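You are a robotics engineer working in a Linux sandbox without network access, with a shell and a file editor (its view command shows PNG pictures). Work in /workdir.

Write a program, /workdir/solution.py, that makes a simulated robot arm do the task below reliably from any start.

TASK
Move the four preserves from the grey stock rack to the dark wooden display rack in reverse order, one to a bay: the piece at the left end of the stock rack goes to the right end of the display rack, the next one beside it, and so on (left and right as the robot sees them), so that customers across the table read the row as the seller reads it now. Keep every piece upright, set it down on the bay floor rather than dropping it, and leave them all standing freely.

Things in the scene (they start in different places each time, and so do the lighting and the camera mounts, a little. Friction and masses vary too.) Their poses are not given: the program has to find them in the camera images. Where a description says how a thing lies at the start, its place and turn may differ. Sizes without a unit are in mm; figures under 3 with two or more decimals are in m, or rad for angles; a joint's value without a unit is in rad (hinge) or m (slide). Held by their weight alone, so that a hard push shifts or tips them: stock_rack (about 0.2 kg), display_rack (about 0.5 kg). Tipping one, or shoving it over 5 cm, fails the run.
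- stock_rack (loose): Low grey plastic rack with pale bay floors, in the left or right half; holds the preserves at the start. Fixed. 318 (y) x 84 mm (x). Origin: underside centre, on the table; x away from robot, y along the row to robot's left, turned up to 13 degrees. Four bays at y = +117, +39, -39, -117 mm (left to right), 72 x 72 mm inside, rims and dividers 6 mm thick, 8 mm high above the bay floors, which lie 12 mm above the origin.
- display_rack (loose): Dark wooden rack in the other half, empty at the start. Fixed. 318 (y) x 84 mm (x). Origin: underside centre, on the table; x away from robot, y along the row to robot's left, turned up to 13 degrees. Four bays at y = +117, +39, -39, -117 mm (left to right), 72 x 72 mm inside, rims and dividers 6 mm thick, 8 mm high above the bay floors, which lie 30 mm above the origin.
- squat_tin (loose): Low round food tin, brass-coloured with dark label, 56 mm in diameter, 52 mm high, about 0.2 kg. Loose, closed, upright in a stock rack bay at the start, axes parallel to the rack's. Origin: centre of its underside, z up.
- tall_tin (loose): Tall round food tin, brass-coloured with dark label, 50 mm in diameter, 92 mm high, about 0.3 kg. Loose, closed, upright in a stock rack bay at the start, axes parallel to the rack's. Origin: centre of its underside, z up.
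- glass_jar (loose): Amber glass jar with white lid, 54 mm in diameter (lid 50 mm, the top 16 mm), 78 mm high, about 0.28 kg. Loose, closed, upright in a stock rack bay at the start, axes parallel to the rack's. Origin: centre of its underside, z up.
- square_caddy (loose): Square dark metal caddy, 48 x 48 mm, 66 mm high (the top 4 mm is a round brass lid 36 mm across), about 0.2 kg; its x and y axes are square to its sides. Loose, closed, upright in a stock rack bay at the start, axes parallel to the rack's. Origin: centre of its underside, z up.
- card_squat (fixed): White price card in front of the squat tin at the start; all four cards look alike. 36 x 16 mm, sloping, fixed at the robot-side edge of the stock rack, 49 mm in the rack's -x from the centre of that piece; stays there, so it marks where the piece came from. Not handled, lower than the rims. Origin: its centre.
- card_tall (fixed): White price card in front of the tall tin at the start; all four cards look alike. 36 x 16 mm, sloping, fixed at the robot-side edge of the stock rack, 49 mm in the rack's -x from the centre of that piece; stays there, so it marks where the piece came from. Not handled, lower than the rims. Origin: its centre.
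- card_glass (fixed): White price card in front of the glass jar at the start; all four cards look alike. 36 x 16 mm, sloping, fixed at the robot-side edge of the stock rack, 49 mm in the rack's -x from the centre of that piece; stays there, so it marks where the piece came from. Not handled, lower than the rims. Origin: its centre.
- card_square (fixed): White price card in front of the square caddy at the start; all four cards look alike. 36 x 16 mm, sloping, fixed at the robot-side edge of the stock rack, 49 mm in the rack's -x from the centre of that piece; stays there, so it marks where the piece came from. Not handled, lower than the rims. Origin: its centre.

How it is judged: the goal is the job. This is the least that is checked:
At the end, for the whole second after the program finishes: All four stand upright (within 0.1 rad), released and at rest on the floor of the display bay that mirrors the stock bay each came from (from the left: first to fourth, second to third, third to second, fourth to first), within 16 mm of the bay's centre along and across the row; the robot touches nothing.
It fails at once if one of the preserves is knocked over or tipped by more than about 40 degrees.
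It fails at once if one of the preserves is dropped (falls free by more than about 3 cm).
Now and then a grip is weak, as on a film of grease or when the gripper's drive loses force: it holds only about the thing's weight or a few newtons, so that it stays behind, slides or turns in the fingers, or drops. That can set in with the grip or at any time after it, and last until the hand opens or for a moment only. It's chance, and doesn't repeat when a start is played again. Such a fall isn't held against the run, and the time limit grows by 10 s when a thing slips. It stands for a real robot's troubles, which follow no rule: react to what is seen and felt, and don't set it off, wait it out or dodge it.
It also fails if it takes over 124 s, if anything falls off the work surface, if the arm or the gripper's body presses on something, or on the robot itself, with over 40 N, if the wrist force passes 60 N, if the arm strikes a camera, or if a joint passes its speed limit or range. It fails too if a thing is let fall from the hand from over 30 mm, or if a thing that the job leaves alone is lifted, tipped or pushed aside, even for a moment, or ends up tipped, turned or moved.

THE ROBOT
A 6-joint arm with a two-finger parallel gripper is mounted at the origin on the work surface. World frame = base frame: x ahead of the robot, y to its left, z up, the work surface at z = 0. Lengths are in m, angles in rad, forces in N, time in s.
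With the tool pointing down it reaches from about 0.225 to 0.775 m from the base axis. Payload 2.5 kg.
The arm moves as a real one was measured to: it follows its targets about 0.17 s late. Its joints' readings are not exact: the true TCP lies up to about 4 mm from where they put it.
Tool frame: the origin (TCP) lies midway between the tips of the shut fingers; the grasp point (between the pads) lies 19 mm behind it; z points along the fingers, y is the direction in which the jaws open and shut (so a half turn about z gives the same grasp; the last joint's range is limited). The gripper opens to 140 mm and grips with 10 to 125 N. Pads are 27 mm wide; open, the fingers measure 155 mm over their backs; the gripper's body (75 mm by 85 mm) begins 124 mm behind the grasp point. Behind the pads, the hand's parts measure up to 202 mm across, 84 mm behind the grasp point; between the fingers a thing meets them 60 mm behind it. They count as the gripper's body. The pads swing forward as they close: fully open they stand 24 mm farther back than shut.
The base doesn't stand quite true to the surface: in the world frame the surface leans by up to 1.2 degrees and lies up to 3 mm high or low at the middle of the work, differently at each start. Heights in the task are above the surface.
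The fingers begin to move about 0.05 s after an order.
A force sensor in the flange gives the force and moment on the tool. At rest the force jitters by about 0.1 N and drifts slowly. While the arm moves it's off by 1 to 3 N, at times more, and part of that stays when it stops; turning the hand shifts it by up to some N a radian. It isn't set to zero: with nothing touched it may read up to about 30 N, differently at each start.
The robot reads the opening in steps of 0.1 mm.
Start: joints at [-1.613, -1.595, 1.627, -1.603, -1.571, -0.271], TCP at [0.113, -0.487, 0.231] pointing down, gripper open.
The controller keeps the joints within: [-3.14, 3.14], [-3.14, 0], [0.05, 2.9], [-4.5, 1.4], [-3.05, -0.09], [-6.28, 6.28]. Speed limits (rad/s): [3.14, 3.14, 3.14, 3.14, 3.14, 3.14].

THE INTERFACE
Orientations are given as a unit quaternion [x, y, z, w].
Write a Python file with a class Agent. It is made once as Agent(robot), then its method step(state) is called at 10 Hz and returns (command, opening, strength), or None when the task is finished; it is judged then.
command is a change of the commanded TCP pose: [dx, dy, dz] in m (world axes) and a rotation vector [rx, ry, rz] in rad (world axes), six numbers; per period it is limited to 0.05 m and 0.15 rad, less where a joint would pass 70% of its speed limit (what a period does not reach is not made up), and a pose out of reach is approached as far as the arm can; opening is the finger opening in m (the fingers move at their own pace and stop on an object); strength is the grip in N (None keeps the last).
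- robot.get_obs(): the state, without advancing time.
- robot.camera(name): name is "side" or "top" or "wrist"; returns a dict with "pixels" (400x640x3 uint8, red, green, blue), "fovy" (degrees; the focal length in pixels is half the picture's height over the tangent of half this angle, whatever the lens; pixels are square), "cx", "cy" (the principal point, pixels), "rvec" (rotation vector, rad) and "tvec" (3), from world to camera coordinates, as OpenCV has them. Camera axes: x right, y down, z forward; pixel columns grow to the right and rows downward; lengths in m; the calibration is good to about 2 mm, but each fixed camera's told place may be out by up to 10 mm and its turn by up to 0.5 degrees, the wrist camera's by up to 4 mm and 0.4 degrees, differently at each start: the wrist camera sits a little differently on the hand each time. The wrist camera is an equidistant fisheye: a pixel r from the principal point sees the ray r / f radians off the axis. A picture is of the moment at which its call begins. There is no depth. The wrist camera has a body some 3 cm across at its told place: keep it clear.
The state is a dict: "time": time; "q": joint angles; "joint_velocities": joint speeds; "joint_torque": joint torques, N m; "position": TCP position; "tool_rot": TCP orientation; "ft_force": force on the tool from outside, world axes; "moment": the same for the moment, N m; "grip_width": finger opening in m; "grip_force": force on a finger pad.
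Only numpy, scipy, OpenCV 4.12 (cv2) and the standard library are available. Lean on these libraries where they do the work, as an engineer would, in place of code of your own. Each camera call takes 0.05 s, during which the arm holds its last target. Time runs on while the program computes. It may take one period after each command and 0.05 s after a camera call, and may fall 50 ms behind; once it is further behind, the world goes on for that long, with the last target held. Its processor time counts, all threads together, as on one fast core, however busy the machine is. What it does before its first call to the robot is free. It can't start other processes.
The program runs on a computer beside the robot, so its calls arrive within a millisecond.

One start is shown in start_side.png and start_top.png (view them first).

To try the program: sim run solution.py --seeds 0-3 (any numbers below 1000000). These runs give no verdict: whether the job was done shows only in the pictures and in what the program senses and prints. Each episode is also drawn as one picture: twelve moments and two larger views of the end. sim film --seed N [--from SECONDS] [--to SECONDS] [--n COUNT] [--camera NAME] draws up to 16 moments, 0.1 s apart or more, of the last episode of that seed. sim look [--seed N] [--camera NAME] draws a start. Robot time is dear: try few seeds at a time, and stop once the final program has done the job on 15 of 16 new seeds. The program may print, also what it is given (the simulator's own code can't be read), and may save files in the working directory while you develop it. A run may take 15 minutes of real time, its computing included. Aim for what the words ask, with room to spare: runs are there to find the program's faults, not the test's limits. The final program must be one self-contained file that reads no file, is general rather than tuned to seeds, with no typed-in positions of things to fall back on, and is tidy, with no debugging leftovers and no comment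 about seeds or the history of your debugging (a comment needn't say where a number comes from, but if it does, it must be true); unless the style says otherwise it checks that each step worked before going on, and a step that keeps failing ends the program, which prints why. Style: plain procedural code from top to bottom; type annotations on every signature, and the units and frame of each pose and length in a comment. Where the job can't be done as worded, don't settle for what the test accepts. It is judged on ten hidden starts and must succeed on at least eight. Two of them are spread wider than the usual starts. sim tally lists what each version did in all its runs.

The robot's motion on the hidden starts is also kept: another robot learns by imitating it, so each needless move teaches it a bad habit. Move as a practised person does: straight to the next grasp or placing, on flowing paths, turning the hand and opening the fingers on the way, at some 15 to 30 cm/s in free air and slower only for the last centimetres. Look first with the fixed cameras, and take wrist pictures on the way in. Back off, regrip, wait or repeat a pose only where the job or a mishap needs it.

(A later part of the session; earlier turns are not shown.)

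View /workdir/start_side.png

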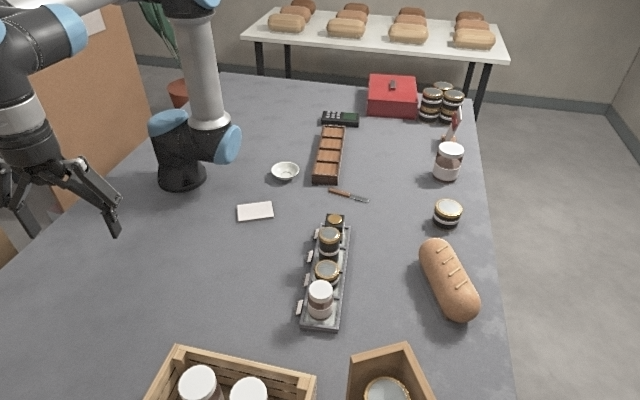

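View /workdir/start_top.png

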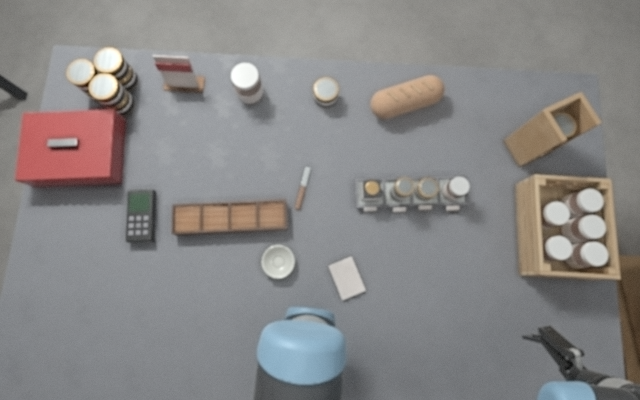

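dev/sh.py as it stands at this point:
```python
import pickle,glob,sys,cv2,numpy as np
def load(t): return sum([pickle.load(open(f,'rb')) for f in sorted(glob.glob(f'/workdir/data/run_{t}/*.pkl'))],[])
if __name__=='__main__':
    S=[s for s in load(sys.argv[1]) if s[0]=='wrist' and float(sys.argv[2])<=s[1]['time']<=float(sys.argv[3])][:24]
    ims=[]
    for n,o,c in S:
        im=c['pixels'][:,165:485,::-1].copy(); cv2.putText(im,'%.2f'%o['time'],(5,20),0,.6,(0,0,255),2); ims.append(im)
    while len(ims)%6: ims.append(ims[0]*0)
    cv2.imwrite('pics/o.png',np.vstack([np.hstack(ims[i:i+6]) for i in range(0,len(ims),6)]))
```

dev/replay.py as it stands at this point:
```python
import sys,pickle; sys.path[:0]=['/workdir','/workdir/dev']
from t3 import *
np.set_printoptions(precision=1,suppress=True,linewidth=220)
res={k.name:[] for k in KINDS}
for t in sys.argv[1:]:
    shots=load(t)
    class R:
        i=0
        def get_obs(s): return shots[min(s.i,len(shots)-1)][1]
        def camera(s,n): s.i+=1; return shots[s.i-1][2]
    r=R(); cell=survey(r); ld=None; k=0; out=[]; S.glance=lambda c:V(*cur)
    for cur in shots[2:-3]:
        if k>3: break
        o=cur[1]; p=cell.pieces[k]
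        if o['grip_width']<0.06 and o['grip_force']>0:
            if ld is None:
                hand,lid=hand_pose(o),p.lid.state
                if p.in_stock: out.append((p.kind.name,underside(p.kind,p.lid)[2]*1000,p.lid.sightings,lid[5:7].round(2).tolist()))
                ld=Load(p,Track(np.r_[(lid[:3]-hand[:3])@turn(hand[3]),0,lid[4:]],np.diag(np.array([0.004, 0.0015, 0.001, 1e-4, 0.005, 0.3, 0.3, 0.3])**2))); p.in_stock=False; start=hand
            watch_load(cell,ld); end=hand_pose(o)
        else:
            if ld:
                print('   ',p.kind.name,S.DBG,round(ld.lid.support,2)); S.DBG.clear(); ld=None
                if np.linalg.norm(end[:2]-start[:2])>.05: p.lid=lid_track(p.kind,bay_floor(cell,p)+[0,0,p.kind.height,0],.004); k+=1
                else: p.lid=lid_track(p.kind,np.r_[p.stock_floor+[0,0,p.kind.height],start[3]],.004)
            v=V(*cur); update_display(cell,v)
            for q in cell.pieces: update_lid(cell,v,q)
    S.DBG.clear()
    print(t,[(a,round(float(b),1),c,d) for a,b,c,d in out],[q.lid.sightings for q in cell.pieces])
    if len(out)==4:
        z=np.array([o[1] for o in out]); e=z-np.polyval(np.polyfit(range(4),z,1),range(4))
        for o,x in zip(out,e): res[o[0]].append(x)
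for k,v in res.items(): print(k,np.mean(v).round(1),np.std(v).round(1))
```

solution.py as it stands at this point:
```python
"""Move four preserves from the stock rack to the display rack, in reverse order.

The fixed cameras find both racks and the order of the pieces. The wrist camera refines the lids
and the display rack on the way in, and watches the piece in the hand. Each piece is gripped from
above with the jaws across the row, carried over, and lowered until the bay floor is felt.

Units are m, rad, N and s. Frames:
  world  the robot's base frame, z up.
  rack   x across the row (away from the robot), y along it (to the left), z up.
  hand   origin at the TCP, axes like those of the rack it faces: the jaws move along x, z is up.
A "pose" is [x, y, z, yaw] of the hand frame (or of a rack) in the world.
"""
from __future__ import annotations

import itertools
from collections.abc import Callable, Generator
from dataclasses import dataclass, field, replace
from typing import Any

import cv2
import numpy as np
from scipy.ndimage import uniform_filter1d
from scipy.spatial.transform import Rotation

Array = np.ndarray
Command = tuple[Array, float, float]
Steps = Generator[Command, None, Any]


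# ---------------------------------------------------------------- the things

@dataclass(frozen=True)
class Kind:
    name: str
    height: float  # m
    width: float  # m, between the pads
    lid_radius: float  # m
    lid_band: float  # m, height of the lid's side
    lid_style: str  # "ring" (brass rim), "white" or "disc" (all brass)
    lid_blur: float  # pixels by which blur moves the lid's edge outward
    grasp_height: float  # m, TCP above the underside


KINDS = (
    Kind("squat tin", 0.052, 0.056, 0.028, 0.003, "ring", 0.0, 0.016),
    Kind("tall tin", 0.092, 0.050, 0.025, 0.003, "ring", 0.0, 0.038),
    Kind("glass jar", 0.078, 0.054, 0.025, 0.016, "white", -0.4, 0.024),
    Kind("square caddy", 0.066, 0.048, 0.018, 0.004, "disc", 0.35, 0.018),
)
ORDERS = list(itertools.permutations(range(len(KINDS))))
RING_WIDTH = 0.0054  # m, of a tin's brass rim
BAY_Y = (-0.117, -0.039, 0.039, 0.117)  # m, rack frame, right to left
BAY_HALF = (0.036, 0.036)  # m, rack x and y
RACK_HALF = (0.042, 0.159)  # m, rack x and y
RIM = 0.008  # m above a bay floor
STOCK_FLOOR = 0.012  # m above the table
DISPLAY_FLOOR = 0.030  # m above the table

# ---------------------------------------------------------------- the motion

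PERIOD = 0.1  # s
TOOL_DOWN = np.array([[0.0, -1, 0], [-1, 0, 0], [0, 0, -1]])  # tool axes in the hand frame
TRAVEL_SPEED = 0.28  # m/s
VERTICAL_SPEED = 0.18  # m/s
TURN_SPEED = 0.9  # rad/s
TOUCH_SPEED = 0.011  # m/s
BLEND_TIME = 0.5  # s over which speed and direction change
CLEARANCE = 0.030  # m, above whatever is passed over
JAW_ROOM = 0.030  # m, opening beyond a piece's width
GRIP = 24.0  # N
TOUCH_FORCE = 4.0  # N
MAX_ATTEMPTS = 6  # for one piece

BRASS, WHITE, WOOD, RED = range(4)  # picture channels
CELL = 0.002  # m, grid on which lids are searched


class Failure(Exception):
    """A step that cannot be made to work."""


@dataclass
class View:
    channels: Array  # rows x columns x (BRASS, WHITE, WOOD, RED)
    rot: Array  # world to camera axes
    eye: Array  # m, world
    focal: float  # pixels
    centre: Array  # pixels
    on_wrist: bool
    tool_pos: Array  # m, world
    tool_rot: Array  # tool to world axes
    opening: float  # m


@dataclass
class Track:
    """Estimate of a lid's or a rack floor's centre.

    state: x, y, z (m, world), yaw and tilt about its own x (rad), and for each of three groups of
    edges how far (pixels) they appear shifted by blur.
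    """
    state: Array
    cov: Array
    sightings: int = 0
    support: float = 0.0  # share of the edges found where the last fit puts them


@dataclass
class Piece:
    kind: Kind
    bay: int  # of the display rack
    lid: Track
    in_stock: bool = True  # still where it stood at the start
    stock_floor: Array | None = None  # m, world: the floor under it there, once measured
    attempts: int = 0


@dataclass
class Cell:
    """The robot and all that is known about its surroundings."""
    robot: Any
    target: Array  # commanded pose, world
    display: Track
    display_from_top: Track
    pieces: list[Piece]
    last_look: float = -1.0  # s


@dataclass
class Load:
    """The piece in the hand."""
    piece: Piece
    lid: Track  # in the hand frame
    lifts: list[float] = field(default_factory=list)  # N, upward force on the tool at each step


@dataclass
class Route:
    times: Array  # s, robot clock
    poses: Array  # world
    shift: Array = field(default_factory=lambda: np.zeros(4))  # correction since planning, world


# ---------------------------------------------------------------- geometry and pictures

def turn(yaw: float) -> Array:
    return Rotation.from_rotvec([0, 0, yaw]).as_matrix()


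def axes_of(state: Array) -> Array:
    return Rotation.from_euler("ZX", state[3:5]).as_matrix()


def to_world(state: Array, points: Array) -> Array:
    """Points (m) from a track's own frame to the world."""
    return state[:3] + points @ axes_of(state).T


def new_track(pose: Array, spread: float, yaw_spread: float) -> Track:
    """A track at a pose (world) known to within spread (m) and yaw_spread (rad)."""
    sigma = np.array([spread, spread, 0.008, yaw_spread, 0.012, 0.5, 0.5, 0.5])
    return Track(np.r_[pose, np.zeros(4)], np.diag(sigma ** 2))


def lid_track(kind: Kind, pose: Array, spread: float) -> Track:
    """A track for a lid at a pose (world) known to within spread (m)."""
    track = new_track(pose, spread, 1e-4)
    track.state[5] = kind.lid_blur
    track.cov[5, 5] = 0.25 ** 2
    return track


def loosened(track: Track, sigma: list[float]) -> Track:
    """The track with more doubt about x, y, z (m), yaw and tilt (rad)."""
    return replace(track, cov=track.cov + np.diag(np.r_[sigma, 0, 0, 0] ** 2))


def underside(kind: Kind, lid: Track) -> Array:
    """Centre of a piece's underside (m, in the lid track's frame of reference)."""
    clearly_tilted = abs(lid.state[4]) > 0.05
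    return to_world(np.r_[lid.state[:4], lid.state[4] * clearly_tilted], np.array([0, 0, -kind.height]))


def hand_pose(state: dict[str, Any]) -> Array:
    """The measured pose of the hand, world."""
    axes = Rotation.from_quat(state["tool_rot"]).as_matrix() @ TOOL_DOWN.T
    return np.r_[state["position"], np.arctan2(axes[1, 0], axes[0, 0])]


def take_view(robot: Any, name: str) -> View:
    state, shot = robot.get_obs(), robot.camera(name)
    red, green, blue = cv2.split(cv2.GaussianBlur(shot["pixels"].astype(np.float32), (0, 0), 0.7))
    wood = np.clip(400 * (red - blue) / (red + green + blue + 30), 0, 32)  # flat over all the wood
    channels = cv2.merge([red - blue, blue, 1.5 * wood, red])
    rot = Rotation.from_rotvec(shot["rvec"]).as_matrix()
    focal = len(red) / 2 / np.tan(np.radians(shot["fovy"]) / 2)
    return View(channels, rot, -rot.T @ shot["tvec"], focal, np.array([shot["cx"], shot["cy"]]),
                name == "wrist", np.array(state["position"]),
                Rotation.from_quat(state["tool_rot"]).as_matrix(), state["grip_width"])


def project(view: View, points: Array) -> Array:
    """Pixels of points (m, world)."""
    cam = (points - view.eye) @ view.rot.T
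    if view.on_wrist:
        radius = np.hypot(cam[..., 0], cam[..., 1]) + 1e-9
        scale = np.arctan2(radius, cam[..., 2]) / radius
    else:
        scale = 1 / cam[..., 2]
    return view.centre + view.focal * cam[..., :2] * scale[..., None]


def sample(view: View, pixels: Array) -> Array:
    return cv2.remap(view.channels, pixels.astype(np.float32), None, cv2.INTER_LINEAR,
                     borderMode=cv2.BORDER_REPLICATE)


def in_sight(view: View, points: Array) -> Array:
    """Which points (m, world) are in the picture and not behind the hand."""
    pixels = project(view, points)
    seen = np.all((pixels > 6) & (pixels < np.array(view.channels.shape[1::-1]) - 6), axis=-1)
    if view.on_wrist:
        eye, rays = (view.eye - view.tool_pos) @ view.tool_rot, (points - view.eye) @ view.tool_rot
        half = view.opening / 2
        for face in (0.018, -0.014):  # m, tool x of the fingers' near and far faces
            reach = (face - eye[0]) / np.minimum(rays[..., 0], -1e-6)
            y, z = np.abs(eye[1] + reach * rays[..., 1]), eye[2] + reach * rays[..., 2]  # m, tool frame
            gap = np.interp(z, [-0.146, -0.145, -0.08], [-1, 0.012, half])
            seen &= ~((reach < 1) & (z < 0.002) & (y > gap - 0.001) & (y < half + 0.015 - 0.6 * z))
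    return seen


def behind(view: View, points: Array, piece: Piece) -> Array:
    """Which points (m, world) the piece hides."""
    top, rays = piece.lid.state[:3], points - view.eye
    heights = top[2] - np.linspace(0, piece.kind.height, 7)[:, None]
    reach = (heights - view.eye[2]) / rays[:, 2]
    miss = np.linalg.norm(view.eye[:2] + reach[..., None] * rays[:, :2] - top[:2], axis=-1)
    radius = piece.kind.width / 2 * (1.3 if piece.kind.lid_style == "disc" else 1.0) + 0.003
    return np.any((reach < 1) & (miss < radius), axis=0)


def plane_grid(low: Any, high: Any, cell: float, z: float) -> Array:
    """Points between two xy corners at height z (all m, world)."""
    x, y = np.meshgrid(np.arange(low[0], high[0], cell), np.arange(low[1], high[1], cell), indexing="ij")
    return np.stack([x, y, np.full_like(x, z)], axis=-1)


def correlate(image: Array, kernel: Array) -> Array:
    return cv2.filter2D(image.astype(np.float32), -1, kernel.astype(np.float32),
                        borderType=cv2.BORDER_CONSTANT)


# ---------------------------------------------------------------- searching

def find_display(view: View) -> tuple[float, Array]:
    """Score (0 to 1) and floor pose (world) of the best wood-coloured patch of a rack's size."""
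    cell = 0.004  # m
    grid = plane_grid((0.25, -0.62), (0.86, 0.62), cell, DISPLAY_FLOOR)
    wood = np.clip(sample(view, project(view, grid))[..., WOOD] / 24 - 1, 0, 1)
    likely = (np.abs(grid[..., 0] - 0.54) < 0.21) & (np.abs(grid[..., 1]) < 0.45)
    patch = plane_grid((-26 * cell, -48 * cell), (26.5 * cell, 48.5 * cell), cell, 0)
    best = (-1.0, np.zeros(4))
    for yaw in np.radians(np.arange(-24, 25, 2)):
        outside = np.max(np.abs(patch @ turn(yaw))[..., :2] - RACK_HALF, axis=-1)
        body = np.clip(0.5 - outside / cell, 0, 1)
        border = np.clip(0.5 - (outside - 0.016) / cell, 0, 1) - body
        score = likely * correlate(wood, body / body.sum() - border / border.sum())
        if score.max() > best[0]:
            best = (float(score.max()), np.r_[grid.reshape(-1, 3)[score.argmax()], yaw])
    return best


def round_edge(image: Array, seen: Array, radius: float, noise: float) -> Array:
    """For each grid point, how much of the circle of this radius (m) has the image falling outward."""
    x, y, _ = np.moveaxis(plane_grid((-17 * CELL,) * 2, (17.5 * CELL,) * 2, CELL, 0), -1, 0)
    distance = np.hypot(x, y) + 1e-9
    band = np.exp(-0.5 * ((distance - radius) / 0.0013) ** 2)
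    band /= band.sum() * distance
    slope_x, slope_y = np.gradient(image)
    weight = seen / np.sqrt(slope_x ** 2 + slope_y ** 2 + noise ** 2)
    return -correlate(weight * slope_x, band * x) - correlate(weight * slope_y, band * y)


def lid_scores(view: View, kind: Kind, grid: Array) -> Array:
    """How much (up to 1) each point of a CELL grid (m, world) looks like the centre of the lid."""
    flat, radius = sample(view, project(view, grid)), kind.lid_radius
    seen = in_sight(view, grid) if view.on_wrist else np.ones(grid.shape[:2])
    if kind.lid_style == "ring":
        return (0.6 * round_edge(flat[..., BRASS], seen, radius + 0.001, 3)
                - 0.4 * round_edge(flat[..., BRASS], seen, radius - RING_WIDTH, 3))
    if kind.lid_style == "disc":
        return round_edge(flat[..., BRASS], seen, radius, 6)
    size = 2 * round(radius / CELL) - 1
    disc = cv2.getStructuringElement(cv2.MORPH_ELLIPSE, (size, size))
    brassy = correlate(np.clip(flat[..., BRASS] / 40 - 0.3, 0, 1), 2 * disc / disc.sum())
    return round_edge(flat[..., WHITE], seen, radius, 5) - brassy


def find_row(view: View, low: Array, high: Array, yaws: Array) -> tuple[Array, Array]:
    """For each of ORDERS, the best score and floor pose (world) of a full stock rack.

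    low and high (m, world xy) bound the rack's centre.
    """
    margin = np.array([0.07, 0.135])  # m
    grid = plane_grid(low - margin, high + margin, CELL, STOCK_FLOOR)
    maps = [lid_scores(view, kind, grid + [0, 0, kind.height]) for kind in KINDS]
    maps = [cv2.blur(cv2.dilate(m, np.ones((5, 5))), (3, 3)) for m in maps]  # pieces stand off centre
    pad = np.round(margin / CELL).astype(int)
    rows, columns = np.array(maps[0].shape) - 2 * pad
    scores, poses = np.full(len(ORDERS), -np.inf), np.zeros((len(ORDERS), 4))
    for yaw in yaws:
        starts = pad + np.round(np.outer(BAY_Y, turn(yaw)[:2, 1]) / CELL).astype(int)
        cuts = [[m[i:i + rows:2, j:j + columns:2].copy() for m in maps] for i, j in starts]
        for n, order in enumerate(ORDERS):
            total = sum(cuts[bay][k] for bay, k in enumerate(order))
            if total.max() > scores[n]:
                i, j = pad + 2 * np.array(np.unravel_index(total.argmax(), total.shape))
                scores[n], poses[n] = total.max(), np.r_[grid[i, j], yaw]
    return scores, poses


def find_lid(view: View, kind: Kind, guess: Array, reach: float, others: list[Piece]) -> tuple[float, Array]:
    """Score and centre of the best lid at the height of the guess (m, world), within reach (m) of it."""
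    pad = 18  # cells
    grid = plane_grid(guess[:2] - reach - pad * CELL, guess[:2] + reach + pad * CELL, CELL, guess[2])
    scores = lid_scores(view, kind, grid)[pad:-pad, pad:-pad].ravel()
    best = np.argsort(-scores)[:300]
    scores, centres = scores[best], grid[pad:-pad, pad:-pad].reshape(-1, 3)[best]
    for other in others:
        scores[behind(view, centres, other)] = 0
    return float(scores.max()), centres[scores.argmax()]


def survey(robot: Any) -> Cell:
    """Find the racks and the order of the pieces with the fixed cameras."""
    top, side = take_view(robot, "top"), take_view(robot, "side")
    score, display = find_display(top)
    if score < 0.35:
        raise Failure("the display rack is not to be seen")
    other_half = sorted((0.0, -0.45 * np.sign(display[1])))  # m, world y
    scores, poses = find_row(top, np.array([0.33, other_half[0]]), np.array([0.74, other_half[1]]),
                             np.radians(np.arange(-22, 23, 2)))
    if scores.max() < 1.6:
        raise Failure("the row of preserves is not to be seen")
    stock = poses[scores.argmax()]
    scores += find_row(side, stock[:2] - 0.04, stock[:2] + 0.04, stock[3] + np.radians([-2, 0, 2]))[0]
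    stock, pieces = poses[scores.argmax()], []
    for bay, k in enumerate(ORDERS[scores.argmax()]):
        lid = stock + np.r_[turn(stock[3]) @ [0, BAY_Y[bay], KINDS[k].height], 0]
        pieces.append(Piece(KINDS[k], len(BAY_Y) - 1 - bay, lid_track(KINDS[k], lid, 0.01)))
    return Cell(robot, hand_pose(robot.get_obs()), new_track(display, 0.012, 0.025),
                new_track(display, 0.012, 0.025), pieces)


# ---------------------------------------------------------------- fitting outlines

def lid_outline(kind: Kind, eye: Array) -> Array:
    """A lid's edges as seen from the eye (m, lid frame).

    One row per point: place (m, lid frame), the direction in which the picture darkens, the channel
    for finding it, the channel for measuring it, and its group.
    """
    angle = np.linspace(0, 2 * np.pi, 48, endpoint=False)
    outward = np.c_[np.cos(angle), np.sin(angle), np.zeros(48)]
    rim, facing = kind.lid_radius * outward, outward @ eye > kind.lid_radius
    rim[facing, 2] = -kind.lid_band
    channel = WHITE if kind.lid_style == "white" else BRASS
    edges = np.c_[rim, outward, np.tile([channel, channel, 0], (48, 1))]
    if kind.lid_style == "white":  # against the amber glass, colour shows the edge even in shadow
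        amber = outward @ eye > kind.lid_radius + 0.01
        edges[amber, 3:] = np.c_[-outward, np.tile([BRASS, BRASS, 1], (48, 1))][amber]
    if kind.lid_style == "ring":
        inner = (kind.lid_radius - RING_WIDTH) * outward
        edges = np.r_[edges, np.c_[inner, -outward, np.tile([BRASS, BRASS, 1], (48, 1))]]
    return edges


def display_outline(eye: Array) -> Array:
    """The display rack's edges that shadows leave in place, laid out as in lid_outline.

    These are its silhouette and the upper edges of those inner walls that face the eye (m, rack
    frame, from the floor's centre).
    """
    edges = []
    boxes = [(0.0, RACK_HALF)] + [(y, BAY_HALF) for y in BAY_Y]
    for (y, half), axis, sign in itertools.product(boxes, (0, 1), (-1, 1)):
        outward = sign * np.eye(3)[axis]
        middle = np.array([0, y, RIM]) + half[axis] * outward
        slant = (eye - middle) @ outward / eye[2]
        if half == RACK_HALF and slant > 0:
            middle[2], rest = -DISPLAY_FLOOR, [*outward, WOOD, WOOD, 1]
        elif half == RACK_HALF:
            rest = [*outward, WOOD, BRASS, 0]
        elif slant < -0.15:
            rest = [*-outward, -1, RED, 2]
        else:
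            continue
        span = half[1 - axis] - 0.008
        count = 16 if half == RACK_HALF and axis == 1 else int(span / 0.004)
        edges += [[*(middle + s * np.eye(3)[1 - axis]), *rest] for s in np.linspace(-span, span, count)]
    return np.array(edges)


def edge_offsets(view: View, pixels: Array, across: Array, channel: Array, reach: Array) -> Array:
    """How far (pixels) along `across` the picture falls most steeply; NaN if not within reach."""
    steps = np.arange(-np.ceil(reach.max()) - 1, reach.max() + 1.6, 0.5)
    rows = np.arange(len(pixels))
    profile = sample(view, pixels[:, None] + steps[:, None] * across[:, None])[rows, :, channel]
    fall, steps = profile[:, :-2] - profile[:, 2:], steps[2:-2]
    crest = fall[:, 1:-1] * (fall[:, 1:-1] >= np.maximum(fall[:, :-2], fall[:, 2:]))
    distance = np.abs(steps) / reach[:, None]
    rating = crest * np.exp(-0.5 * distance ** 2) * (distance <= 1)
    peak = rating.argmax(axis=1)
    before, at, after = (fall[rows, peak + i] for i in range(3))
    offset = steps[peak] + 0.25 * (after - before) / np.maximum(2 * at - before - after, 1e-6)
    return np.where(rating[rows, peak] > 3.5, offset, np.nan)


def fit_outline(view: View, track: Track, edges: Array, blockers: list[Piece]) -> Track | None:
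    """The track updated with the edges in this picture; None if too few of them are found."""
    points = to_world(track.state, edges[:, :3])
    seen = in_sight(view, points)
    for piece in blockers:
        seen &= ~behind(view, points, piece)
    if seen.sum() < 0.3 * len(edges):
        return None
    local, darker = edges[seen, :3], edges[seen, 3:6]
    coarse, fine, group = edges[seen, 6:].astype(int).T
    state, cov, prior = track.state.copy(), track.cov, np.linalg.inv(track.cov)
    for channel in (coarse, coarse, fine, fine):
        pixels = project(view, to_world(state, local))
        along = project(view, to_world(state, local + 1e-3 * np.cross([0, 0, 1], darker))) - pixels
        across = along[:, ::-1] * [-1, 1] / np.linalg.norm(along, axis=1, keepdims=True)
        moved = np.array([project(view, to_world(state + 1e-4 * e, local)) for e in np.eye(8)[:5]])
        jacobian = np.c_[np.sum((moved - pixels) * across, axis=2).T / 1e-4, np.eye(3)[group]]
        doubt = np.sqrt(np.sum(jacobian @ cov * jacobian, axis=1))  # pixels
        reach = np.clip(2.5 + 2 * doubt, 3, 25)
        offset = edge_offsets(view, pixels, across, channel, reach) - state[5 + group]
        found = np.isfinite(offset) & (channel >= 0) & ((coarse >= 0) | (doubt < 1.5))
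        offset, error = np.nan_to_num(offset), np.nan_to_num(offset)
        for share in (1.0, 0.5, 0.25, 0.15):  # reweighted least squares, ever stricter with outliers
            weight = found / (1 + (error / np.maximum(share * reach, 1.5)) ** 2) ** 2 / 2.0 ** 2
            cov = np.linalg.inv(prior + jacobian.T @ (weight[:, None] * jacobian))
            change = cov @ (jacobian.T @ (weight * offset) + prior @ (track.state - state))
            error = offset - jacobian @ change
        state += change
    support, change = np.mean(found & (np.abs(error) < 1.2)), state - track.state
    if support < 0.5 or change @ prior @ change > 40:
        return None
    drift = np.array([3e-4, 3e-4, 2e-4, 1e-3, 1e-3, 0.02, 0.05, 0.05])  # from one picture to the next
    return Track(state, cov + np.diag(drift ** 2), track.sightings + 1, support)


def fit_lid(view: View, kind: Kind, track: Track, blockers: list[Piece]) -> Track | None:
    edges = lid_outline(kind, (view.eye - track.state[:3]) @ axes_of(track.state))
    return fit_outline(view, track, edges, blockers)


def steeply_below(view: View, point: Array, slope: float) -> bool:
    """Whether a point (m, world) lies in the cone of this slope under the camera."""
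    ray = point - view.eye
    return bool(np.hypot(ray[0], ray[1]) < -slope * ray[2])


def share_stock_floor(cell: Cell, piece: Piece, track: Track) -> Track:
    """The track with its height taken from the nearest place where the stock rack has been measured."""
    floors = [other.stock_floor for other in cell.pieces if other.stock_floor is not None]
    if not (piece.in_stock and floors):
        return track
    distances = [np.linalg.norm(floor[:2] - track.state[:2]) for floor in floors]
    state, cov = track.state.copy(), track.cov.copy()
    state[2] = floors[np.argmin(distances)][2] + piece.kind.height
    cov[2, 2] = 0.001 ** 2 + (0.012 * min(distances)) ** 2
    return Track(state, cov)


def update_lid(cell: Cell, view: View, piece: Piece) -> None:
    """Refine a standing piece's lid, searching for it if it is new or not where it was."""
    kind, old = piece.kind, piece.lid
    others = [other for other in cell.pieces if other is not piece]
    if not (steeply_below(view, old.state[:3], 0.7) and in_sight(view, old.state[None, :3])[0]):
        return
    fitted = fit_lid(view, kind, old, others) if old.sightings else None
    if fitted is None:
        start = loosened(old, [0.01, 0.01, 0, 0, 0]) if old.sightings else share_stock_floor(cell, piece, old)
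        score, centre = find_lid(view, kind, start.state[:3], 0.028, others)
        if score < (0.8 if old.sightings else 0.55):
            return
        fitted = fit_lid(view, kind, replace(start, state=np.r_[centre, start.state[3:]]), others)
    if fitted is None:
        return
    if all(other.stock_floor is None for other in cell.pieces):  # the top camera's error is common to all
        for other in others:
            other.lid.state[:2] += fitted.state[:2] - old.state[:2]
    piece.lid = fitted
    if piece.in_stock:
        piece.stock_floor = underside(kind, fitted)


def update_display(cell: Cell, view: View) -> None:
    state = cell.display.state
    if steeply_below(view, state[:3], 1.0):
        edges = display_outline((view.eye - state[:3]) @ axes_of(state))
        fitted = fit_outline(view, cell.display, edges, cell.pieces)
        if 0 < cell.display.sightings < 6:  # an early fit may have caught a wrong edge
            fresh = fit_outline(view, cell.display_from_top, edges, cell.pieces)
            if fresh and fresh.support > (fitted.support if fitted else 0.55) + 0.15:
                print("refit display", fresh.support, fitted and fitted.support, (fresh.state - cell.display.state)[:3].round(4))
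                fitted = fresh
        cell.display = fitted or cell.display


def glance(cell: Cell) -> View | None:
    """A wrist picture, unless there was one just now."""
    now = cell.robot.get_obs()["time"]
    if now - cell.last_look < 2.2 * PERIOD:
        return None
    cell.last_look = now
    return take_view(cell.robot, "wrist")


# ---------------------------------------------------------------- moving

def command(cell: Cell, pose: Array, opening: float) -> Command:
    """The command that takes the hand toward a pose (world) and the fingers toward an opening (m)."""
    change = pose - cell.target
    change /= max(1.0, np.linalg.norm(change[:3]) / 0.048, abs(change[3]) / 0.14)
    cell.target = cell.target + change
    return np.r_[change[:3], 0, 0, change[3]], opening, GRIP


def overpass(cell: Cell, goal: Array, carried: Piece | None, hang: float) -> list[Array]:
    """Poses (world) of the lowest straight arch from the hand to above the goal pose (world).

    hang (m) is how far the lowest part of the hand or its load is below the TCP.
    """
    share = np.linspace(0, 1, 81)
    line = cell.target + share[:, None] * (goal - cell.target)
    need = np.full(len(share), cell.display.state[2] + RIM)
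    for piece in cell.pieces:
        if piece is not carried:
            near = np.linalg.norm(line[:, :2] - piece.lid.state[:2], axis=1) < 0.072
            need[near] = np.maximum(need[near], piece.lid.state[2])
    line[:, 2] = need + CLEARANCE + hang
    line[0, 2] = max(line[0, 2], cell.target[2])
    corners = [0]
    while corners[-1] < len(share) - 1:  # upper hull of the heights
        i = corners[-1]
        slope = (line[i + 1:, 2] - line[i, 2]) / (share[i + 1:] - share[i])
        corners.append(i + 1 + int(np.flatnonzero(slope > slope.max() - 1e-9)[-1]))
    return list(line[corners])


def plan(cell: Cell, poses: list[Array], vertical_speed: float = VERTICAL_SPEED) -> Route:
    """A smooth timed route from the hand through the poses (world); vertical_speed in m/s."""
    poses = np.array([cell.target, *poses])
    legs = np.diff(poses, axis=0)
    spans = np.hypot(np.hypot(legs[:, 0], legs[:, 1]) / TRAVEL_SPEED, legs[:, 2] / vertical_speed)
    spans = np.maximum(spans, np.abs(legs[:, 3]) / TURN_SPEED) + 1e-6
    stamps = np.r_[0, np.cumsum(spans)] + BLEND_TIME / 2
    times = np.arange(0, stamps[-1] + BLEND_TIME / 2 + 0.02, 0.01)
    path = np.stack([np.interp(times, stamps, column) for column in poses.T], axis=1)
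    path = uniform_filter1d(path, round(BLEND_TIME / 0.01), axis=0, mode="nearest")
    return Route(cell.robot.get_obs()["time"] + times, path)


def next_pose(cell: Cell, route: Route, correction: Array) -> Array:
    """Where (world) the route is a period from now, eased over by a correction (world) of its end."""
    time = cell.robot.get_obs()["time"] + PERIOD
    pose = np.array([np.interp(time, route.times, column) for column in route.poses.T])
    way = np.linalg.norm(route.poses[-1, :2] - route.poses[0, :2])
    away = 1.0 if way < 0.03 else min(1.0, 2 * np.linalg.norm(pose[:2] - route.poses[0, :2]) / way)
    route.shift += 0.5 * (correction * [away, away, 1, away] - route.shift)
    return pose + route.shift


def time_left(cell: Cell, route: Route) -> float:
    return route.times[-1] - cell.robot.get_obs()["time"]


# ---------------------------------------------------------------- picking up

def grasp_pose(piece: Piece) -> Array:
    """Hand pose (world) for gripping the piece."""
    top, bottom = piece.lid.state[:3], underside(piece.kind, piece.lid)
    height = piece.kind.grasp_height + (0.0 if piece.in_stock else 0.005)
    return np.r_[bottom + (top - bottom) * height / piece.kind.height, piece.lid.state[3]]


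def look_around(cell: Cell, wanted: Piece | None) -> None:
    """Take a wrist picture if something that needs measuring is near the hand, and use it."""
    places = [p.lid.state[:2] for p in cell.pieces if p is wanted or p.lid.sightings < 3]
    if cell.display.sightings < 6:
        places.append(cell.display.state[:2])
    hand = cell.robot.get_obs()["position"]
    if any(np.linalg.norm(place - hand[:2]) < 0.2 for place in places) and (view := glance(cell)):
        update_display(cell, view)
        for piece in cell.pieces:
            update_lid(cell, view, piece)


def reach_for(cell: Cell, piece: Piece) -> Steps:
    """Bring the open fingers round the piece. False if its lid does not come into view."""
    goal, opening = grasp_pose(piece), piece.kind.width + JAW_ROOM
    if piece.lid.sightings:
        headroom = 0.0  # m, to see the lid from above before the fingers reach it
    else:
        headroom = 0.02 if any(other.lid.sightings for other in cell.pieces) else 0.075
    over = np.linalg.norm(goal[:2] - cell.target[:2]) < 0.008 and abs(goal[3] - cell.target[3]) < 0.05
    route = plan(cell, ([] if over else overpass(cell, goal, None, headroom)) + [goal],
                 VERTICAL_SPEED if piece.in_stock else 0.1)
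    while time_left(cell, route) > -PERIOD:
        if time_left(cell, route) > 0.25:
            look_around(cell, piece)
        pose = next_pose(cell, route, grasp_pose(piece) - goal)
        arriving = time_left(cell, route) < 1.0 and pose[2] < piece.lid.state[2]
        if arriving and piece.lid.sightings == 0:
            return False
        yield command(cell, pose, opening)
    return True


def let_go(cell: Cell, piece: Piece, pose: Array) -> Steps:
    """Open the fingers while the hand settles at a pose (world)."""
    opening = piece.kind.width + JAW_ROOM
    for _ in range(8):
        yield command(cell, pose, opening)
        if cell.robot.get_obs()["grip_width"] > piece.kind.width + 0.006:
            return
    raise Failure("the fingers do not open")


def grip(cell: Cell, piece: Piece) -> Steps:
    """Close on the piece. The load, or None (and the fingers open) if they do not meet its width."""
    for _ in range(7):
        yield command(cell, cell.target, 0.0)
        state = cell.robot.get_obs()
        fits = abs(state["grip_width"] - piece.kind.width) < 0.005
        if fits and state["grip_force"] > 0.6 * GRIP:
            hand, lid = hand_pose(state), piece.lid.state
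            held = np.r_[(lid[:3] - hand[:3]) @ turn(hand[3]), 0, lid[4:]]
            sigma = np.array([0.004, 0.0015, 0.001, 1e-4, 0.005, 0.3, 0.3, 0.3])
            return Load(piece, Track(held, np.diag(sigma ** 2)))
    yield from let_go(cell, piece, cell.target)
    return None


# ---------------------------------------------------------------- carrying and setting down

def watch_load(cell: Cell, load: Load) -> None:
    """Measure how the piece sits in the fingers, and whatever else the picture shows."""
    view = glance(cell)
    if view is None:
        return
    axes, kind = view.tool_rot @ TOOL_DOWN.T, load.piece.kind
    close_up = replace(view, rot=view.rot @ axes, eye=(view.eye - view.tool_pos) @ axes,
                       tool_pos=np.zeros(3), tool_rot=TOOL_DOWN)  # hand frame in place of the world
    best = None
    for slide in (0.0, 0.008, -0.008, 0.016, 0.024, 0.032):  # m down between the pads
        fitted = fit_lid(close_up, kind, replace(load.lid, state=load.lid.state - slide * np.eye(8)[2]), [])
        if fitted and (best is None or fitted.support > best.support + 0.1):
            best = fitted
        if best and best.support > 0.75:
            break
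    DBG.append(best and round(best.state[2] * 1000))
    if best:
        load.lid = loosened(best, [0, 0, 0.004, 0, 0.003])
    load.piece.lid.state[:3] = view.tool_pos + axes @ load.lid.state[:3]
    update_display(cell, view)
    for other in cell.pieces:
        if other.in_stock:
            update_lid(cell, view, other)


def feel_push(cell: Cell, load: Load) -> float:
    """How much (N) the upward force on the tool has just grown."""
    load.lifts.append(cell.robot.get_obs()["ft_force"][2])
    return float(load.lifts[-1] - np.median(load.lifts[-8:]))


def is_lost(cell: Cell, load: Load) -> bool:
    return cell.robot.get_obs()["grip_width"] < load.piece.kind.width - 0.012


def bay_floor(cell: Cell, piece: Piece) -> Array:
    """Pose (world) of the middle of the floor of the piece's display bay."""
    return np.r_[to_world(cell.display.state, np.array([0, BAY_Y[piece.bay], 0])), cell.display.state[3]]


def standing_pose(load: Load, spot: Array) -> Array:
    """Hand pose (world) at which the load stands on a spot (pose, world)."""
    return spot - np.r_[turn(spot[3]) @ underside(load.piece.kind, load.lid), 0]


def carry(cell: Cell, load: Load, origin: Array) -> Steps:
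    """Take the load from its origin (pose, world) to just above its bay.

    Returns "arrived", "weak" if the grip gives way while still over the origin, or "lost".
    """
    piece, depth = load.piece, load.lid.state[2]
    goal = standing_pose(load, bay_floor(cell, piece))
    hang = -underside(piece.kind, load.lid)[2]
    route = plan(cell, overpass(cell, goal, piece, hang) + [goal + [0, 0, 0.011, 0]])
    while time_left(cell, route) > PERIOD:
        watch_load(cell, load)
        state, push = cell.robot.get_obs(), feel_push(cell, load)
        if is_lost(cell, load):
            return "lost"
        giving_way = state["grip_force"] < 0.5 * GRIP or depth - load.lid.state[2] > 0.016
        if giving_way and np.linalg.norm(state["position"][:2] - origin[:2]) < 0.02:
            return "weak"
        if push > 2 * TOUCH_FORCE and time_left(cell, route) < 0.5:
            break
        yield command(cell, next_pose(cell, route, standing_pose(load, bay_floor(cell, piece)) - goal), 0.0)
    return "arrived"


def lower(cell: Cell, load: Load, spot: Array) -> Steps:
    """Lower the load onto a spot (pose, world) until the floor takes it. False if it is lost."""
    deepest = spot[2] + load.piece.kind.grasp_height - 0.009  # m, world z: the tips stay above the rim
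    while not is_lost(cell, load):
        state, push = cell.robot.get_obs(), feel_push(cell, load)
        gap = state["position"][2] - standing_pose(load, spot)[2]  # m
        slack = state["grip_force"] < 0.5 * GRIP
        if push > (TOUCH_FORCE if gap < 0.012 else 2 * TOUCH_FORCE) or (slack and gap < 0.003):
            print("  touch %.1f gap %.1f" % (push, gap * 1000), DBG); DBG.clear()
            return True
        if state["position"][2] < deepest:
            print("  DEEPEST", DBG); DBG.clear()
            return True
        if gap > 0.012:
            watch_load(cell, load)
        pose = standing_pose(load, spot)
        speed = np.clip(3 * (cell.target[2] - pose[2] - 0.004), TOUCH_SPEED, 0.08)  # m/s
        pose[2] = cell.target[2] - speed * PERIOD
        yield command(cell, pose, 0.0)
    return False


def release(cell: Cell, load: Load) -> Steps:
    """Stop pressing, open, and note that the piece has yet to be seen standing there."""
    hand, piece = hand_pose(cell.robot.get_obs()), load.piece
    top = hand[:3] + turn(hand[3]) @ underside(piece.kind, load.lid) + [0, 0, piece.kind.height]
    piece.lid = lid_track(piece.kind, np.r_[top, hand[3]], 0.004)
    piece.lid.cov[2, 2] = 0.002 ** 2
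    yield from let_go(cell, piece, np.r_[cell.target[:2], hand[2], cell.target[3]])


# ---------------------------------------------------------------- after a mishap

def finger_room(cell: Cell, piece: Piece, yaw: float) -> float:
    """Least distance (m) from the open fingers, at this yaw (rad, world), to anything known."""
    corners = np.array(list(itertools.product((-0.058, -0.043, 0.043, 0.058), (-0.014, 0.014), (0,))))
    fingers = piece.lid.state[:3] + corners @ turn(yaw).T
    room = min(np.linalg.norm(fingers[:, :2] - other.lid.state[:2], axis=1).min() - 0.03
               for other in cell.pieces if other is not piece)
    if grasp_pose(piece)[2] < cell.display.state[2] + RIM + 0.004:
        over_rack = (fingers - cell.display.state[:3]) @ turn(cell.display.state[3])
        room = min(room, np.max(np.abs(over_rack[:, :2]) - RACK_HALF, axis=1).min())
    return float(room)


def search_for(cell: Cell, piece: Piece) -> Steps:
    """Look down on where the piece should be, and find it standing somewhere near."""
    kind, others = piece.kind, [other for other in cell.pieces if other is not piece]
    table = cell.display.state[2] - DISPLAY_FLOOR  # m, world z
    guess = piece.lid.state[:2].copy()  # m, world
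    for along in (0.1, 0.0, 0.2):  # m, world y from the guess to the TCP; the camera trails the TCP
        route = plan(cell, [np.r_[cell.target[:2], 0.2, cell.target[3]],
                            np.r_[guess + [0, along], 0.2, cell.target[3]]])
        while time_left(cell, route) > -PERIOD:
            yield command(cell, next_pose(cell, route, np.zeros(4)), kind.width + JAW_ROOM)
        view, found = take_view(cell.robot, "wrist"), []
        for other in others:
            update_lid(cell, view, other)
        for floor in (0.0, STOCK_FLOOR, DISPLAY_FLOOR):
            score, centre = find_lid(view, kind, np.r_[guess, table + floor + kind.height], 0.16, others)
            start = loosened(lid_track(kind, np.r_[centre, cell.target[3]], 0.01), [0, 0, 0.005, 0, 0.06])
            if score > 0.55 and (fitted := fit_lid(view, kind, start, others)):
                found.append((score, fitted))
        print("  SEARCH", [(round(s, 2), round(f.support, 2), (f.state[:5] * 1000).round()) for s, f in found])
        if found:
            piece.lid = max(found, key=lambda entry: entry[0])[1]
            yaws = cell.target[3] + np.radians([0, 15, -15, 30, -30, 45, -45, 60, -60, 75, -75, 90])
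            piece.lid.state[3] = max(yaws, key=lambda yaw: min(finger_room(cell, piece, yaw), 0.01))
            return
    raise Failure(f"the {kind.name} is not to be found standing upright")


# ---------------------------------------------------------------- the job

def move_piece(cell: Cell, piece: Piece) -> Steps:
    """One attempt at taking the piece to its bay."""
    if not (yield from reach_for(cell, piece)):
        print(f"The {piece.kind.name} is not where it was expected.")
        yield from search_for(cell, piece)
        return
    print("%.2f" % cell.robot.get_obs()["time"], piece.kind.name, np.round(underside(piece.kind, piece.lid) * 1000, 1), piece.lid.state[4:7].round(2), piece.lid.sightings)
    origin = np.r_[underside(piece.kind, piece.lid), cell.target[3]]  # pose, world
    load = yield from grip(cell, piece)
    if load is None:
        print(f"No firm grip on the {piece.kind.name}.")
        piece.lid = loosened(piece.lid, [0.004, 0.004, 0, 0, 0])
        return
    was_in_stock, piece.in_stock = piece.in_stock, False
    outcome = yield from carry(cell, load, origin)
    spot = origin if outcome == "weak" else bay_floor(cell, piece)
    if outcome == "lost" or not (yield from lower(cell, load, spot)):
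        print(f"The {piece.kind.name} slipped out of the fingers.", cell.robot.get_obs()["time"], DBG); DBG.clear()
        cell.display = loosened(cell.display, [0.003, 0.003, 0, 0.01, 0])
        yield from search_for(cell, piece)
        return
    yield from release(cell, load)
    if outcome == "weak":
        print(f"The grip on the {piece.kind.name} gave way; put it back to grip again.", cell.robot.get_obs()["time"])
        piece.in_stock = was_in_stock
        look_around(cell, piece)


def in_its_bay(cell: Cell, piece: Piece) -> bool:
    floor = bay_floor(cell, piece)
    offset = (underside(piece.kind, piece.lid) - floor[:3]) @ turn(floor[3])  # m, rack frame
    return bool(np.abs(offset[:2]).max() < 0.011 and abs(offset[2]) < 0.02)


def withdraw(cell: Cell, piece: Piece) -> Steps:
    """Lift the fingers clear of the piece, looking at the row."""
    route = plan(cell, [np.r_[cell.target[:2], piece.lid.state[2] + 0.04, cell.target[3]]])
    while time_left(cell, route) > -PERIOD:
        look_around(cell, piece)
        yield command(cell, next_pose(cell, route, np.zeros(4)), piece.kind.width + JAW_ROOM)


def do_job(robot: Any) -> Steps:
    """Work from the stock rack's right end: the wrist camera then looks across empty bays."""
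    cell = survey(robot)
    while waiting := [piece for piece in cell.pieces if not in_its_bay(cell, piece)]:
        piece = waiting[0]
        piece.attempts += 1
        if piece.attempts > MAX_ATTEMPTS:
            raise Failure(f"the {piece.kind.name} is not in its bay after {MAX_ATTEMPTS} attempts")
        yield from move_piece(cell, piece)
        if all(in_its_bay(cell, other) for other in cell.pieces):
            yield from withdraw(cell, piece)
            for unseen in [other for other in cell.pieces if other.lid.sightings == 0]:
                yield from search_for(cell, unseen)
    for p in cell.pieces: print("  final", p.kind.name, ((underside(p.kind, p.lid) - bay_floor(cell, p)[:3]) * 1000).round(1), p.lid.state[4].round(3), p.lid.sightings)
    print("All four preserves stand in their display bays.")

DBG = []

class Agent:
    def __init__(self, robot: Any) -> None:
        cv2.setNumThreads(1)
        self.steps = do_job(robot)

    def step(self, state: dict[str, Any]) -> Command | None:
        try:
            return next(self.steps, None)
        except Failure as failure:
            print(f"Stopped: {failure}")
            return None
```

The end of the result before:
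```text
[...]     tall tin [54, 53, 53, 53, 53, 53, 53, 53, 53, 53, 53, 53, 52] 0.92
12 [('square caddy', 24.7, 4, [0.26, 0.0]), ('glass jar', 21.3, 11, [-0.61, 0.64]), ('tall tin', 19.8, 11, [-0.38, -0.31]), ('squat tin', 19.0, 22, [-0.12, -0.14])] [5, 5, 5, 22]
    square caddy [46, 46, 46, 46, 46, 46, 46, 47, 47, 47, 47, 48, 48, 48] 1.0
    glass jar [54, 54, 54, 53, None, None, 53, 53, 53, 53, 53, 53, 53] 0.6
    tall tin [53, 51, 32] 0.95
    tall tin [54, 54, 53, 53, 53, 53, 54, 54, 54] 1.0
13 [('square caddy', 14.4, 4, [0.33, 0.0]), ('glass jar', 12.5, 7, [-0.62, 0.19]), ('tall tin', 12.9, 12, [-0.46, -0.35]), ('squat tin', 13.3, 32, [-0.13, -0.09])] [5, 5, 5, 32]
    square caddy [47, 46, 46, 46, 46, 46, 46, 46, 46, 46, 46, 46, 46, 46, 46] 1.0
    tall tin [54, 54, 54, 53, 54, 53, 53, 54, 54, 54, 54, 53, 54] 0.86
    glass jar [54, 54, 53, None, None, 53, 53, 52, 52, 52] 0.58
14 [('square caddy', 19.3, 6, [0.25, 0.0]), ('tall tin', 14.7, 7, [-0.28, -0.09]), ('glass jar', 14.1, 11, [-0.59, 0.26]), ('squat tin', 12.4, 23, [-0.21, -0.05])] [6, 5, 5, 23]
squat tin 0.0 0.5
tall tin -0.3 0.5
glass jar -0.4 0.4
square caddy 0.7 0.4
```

```bash
cd /workdir; python3 - <<'E'
s=open('dev/replay.py').read()
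s=s.replace("for t in sys.argv[1:]:\n","""import os,re
src=open('/workdir/solution.py').read()
for a,b in eval(os.environ.get('REP','[]')):
    assert a in src,a
    src=src.replace(a,b)
src=re.sub(r'print\\("refit.*','pass',src)
exec(src,S.__dict__); globals().update({k:v for k,v in S.__dict__.items() if k[0]!='_'})
def ldlog(t):
    f=open(f'/workdir/data/log_{t}.pkl','rb'); L=[]
    while True:
        try: L.append(pickle.load(f))
        except EOFError: return L[0] if isinstance(L[0],list) else L
T={k.name:[] for k in KINDS}; nn=0
for t in sys.argv[1:]:
    L=ldlog(t); rel=[L[i][0] for i in range(1,len(L)-1) if L[i][1][1]>.03>L[i-1][1][1]]; row=[]
""")
s=s.replace("shots[2:-3]","shots[2:]")
s=s.replace("print('   ',p.kind.name,S.DBG,round(ld.lid.support,2)); S.DBG.clear(); ld=None","""st=[x for x in rel if x['time']<o['time']]
                if st and o['time']-st[-1]['time']<1 and st[-1]['grip_width']>.04:
                    e=(st[-1]['position'][2]-standing_pose(ld,bay_floor(cell,p))[2])*1000; T[p.kind.name].append(e); row.append('%s %.1f'%(p.kind.name[:5],e))
                nn+=S.DBG.count(None); S.DBG.clear(); ld=None""")
s=s[:s.index("    print(t,[")]+"""    if os.environ.get('V'): print(t,row)
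print({k[:5]:(np.mean(v).round(1).item(),np.std(v).round(1).item(),np.max(v).round(1).item()) for k,v in T.items()},nn)
"""
s=s.replace("np.array([0.004, 0.0015, 0.001, 1e-4, 0.005, 0.3, 0.3, 0.3])","np.array(eval(os.environ.get('SG','[0.004, 0.0015, 0.001, 1e-4, 0.005, 0.3, 0.3, 0.3]')))")
s=s.replace("0,lid[4:]]","0,lid[4:] if not os.environ.get('RB') else [0,p.kind.lid_blur,0,0]]")
open('dev/replay.py','w').write(s)
E
export OMP_NUM_THREADS=1; SS="0 1 2 3 4 7 8 9 10 11 12 13 14"
V=1 python3 dev/replay.py $SS &
(REP="[('[3e-4, 3e-4,','[7e-4, 7e-4,')]" python3 dev/replay.py $SS | sed 's/^/A /') &
(REP="[('[3e-4, 3e-4,','[7e-4, 7e-4,'),('track.cov[5, 5] = 0.25','track.cov[5, 5] = track.cov[6, 6] = 0.15')]" python3 dev/replay.py $SS | sed 's/^/B /') &
(RB=1 SG="[.004,.003,.003,1e-4,.005,.15,.15,.15]" python3 dev/replay.py $SS | sed 's/^/C /') & wait
```

```text
B {'squat': (-0.3, 1.1, 1.3), 'tall ': (-0.4, 1.8, 2.7), 'glass': (-3.0, 1.3, -0.3), 'squar': (2.1, 2.3, 7.0)} 8
A {'squat': (-0.4, 1.1, 1.1), 'tall ': (-0.5, 1.8, 3.0), 'glass': (-2.4, 1.5, 1.2), 'squar': (2.2, 2.3, 6.2)} 8
0 ['squar 2.1', 'tall  -0.5', 'glass -1.9']
1 ['glass -3.8', 'squar -0.0', 'squat -0.5']
2 ['tall  -0.6', 'squar 5.5', 'squat 0.4']
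3 ['glass -2.5', 'tall  -1.4', 'squar -0.1']
4 ['squat -1.9', 'tall  -0.2', 'glass -3.4']
7 ['glass -2.6', 'squat -0.4', 'squar -0.1']
8 ['squar 7.4', 'glass 0.5', 'tall  2.7']
9 ['tall  -3.2', 'squar 0.9', 'glass -2.6']
10 ['glass -3.1', 'squat -1.7', 'tall  -1.3']
11 ['tall  2.2', 'glass -1.8', 'squat 1.4']
12 ['squar 2.3', 'glass -0.3', 'tall  -1.0']
13 ['squar 4.2', 'glass -1.3', 'tall  0.8']
14 ['squar 2.3', 'tall  -1.2', 'glass -3.1']
{'squat': (-0.5, 1.1, 1.4), 'tall ': (-0.3, 1.6, 2.7), 'glass': (-2.2, 1.2, 0.5), 'squar': (2.5, 2.4, 7.4)} 11
C {'squat': (-0.8, 1.2, 1.2), 'tall ': (-0.8, 1.8, 2.2), 'glass': (-3.5, 1.3, -0.2), 'squar': (1.3, 2.5, 5.9)} 9
```

```bash
cd /workdir; export OMP_NUM_THREADS=1; SS="0 1 2 3 4 7 8 9 10 11 12 13 14"
(REP="[('0.018, 0.004,','0.018, 0.006,'),('-0.4, 0.024','-0.65, 0.024')]" python3 dev/replay.py $SS | sed 's/^/A /') &
(REP="[('0.018, 0.004,','0.018, 0.002,'),('0.025, 0.016,','0.025, 0.014,')]" python3 dev/replay.py $SS | sed 's/^/B /') &
(REP="[('0.35, 0.018','0.7, 0.018'),('0.025, 0.016,','0.025, 0.018,')]" python3 dev/replay.py $SS | sed 's/^/C /') &
(REP="[('0.018, 0.004,','0.0185, 0.004,'),('0.35, 0.018','0.0, 0.018'),('0.025, 0.016,','0.0245, 0.016,'),('-0.4, 0.024','0.0, 0.024')]" python3 dev/replay.py $SS | sed 's/^/D /') & wait
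cat > dev/z.py <<'E'
from sh import *
ims=[]
for t,tm in (('8',4.6),('2',9.7),('13',3.3),('9',12.6),('11',11),('4',16.6),('14',19.5),('9',21)):
    c=[s for s in load(t) if s[1]['time']>tm][0][2]
    ims.append(cv2.resize(c['pixels'][180:320,265:390,::-1],None,fx=4,fy=4,interpolation=cv2.INTER_CUBIC))
cv2.imwrite('/workdir/pics/o.png',np.vstack([np.hstack(ims[:4]),np.hstack(ims[4:])]))
E
python3 dev/z.py
```

View /workdir/pics/o.png

```text
B {'squat': (-0.3, 1.0, 1.4), 'tall ': (-0.3, 1.6, 2.8), 'glass': (-1.7, 1.7, 3.0), 'squar': (2.5, 2.5, 7.2)} 12
C {'squat': (-0.5, 1.2, 1.4), 'tall ': (-0.4, 1.6, 2.5), 'glass': (-3.0, 1.8, 1.5), 'squar': (1.8, 2.1, 6.6)} 10
D {'squat': (-0.3, 1.1, 1.6), 'tall ': (-0.3, 1.6, 2.7), 'glass': (-0.4, 1.7, 3.6), 'squar': (1.3, 1.9, 4.8)} 9
A {'squat': (-0.3, 1.1, 1.4), 'tall ': (-0.2, 1.6, 3.0), 'glass': (-1.5, 1.7, 3.1), 'squar': (2.1, 2.3, 7.3)} 9
```

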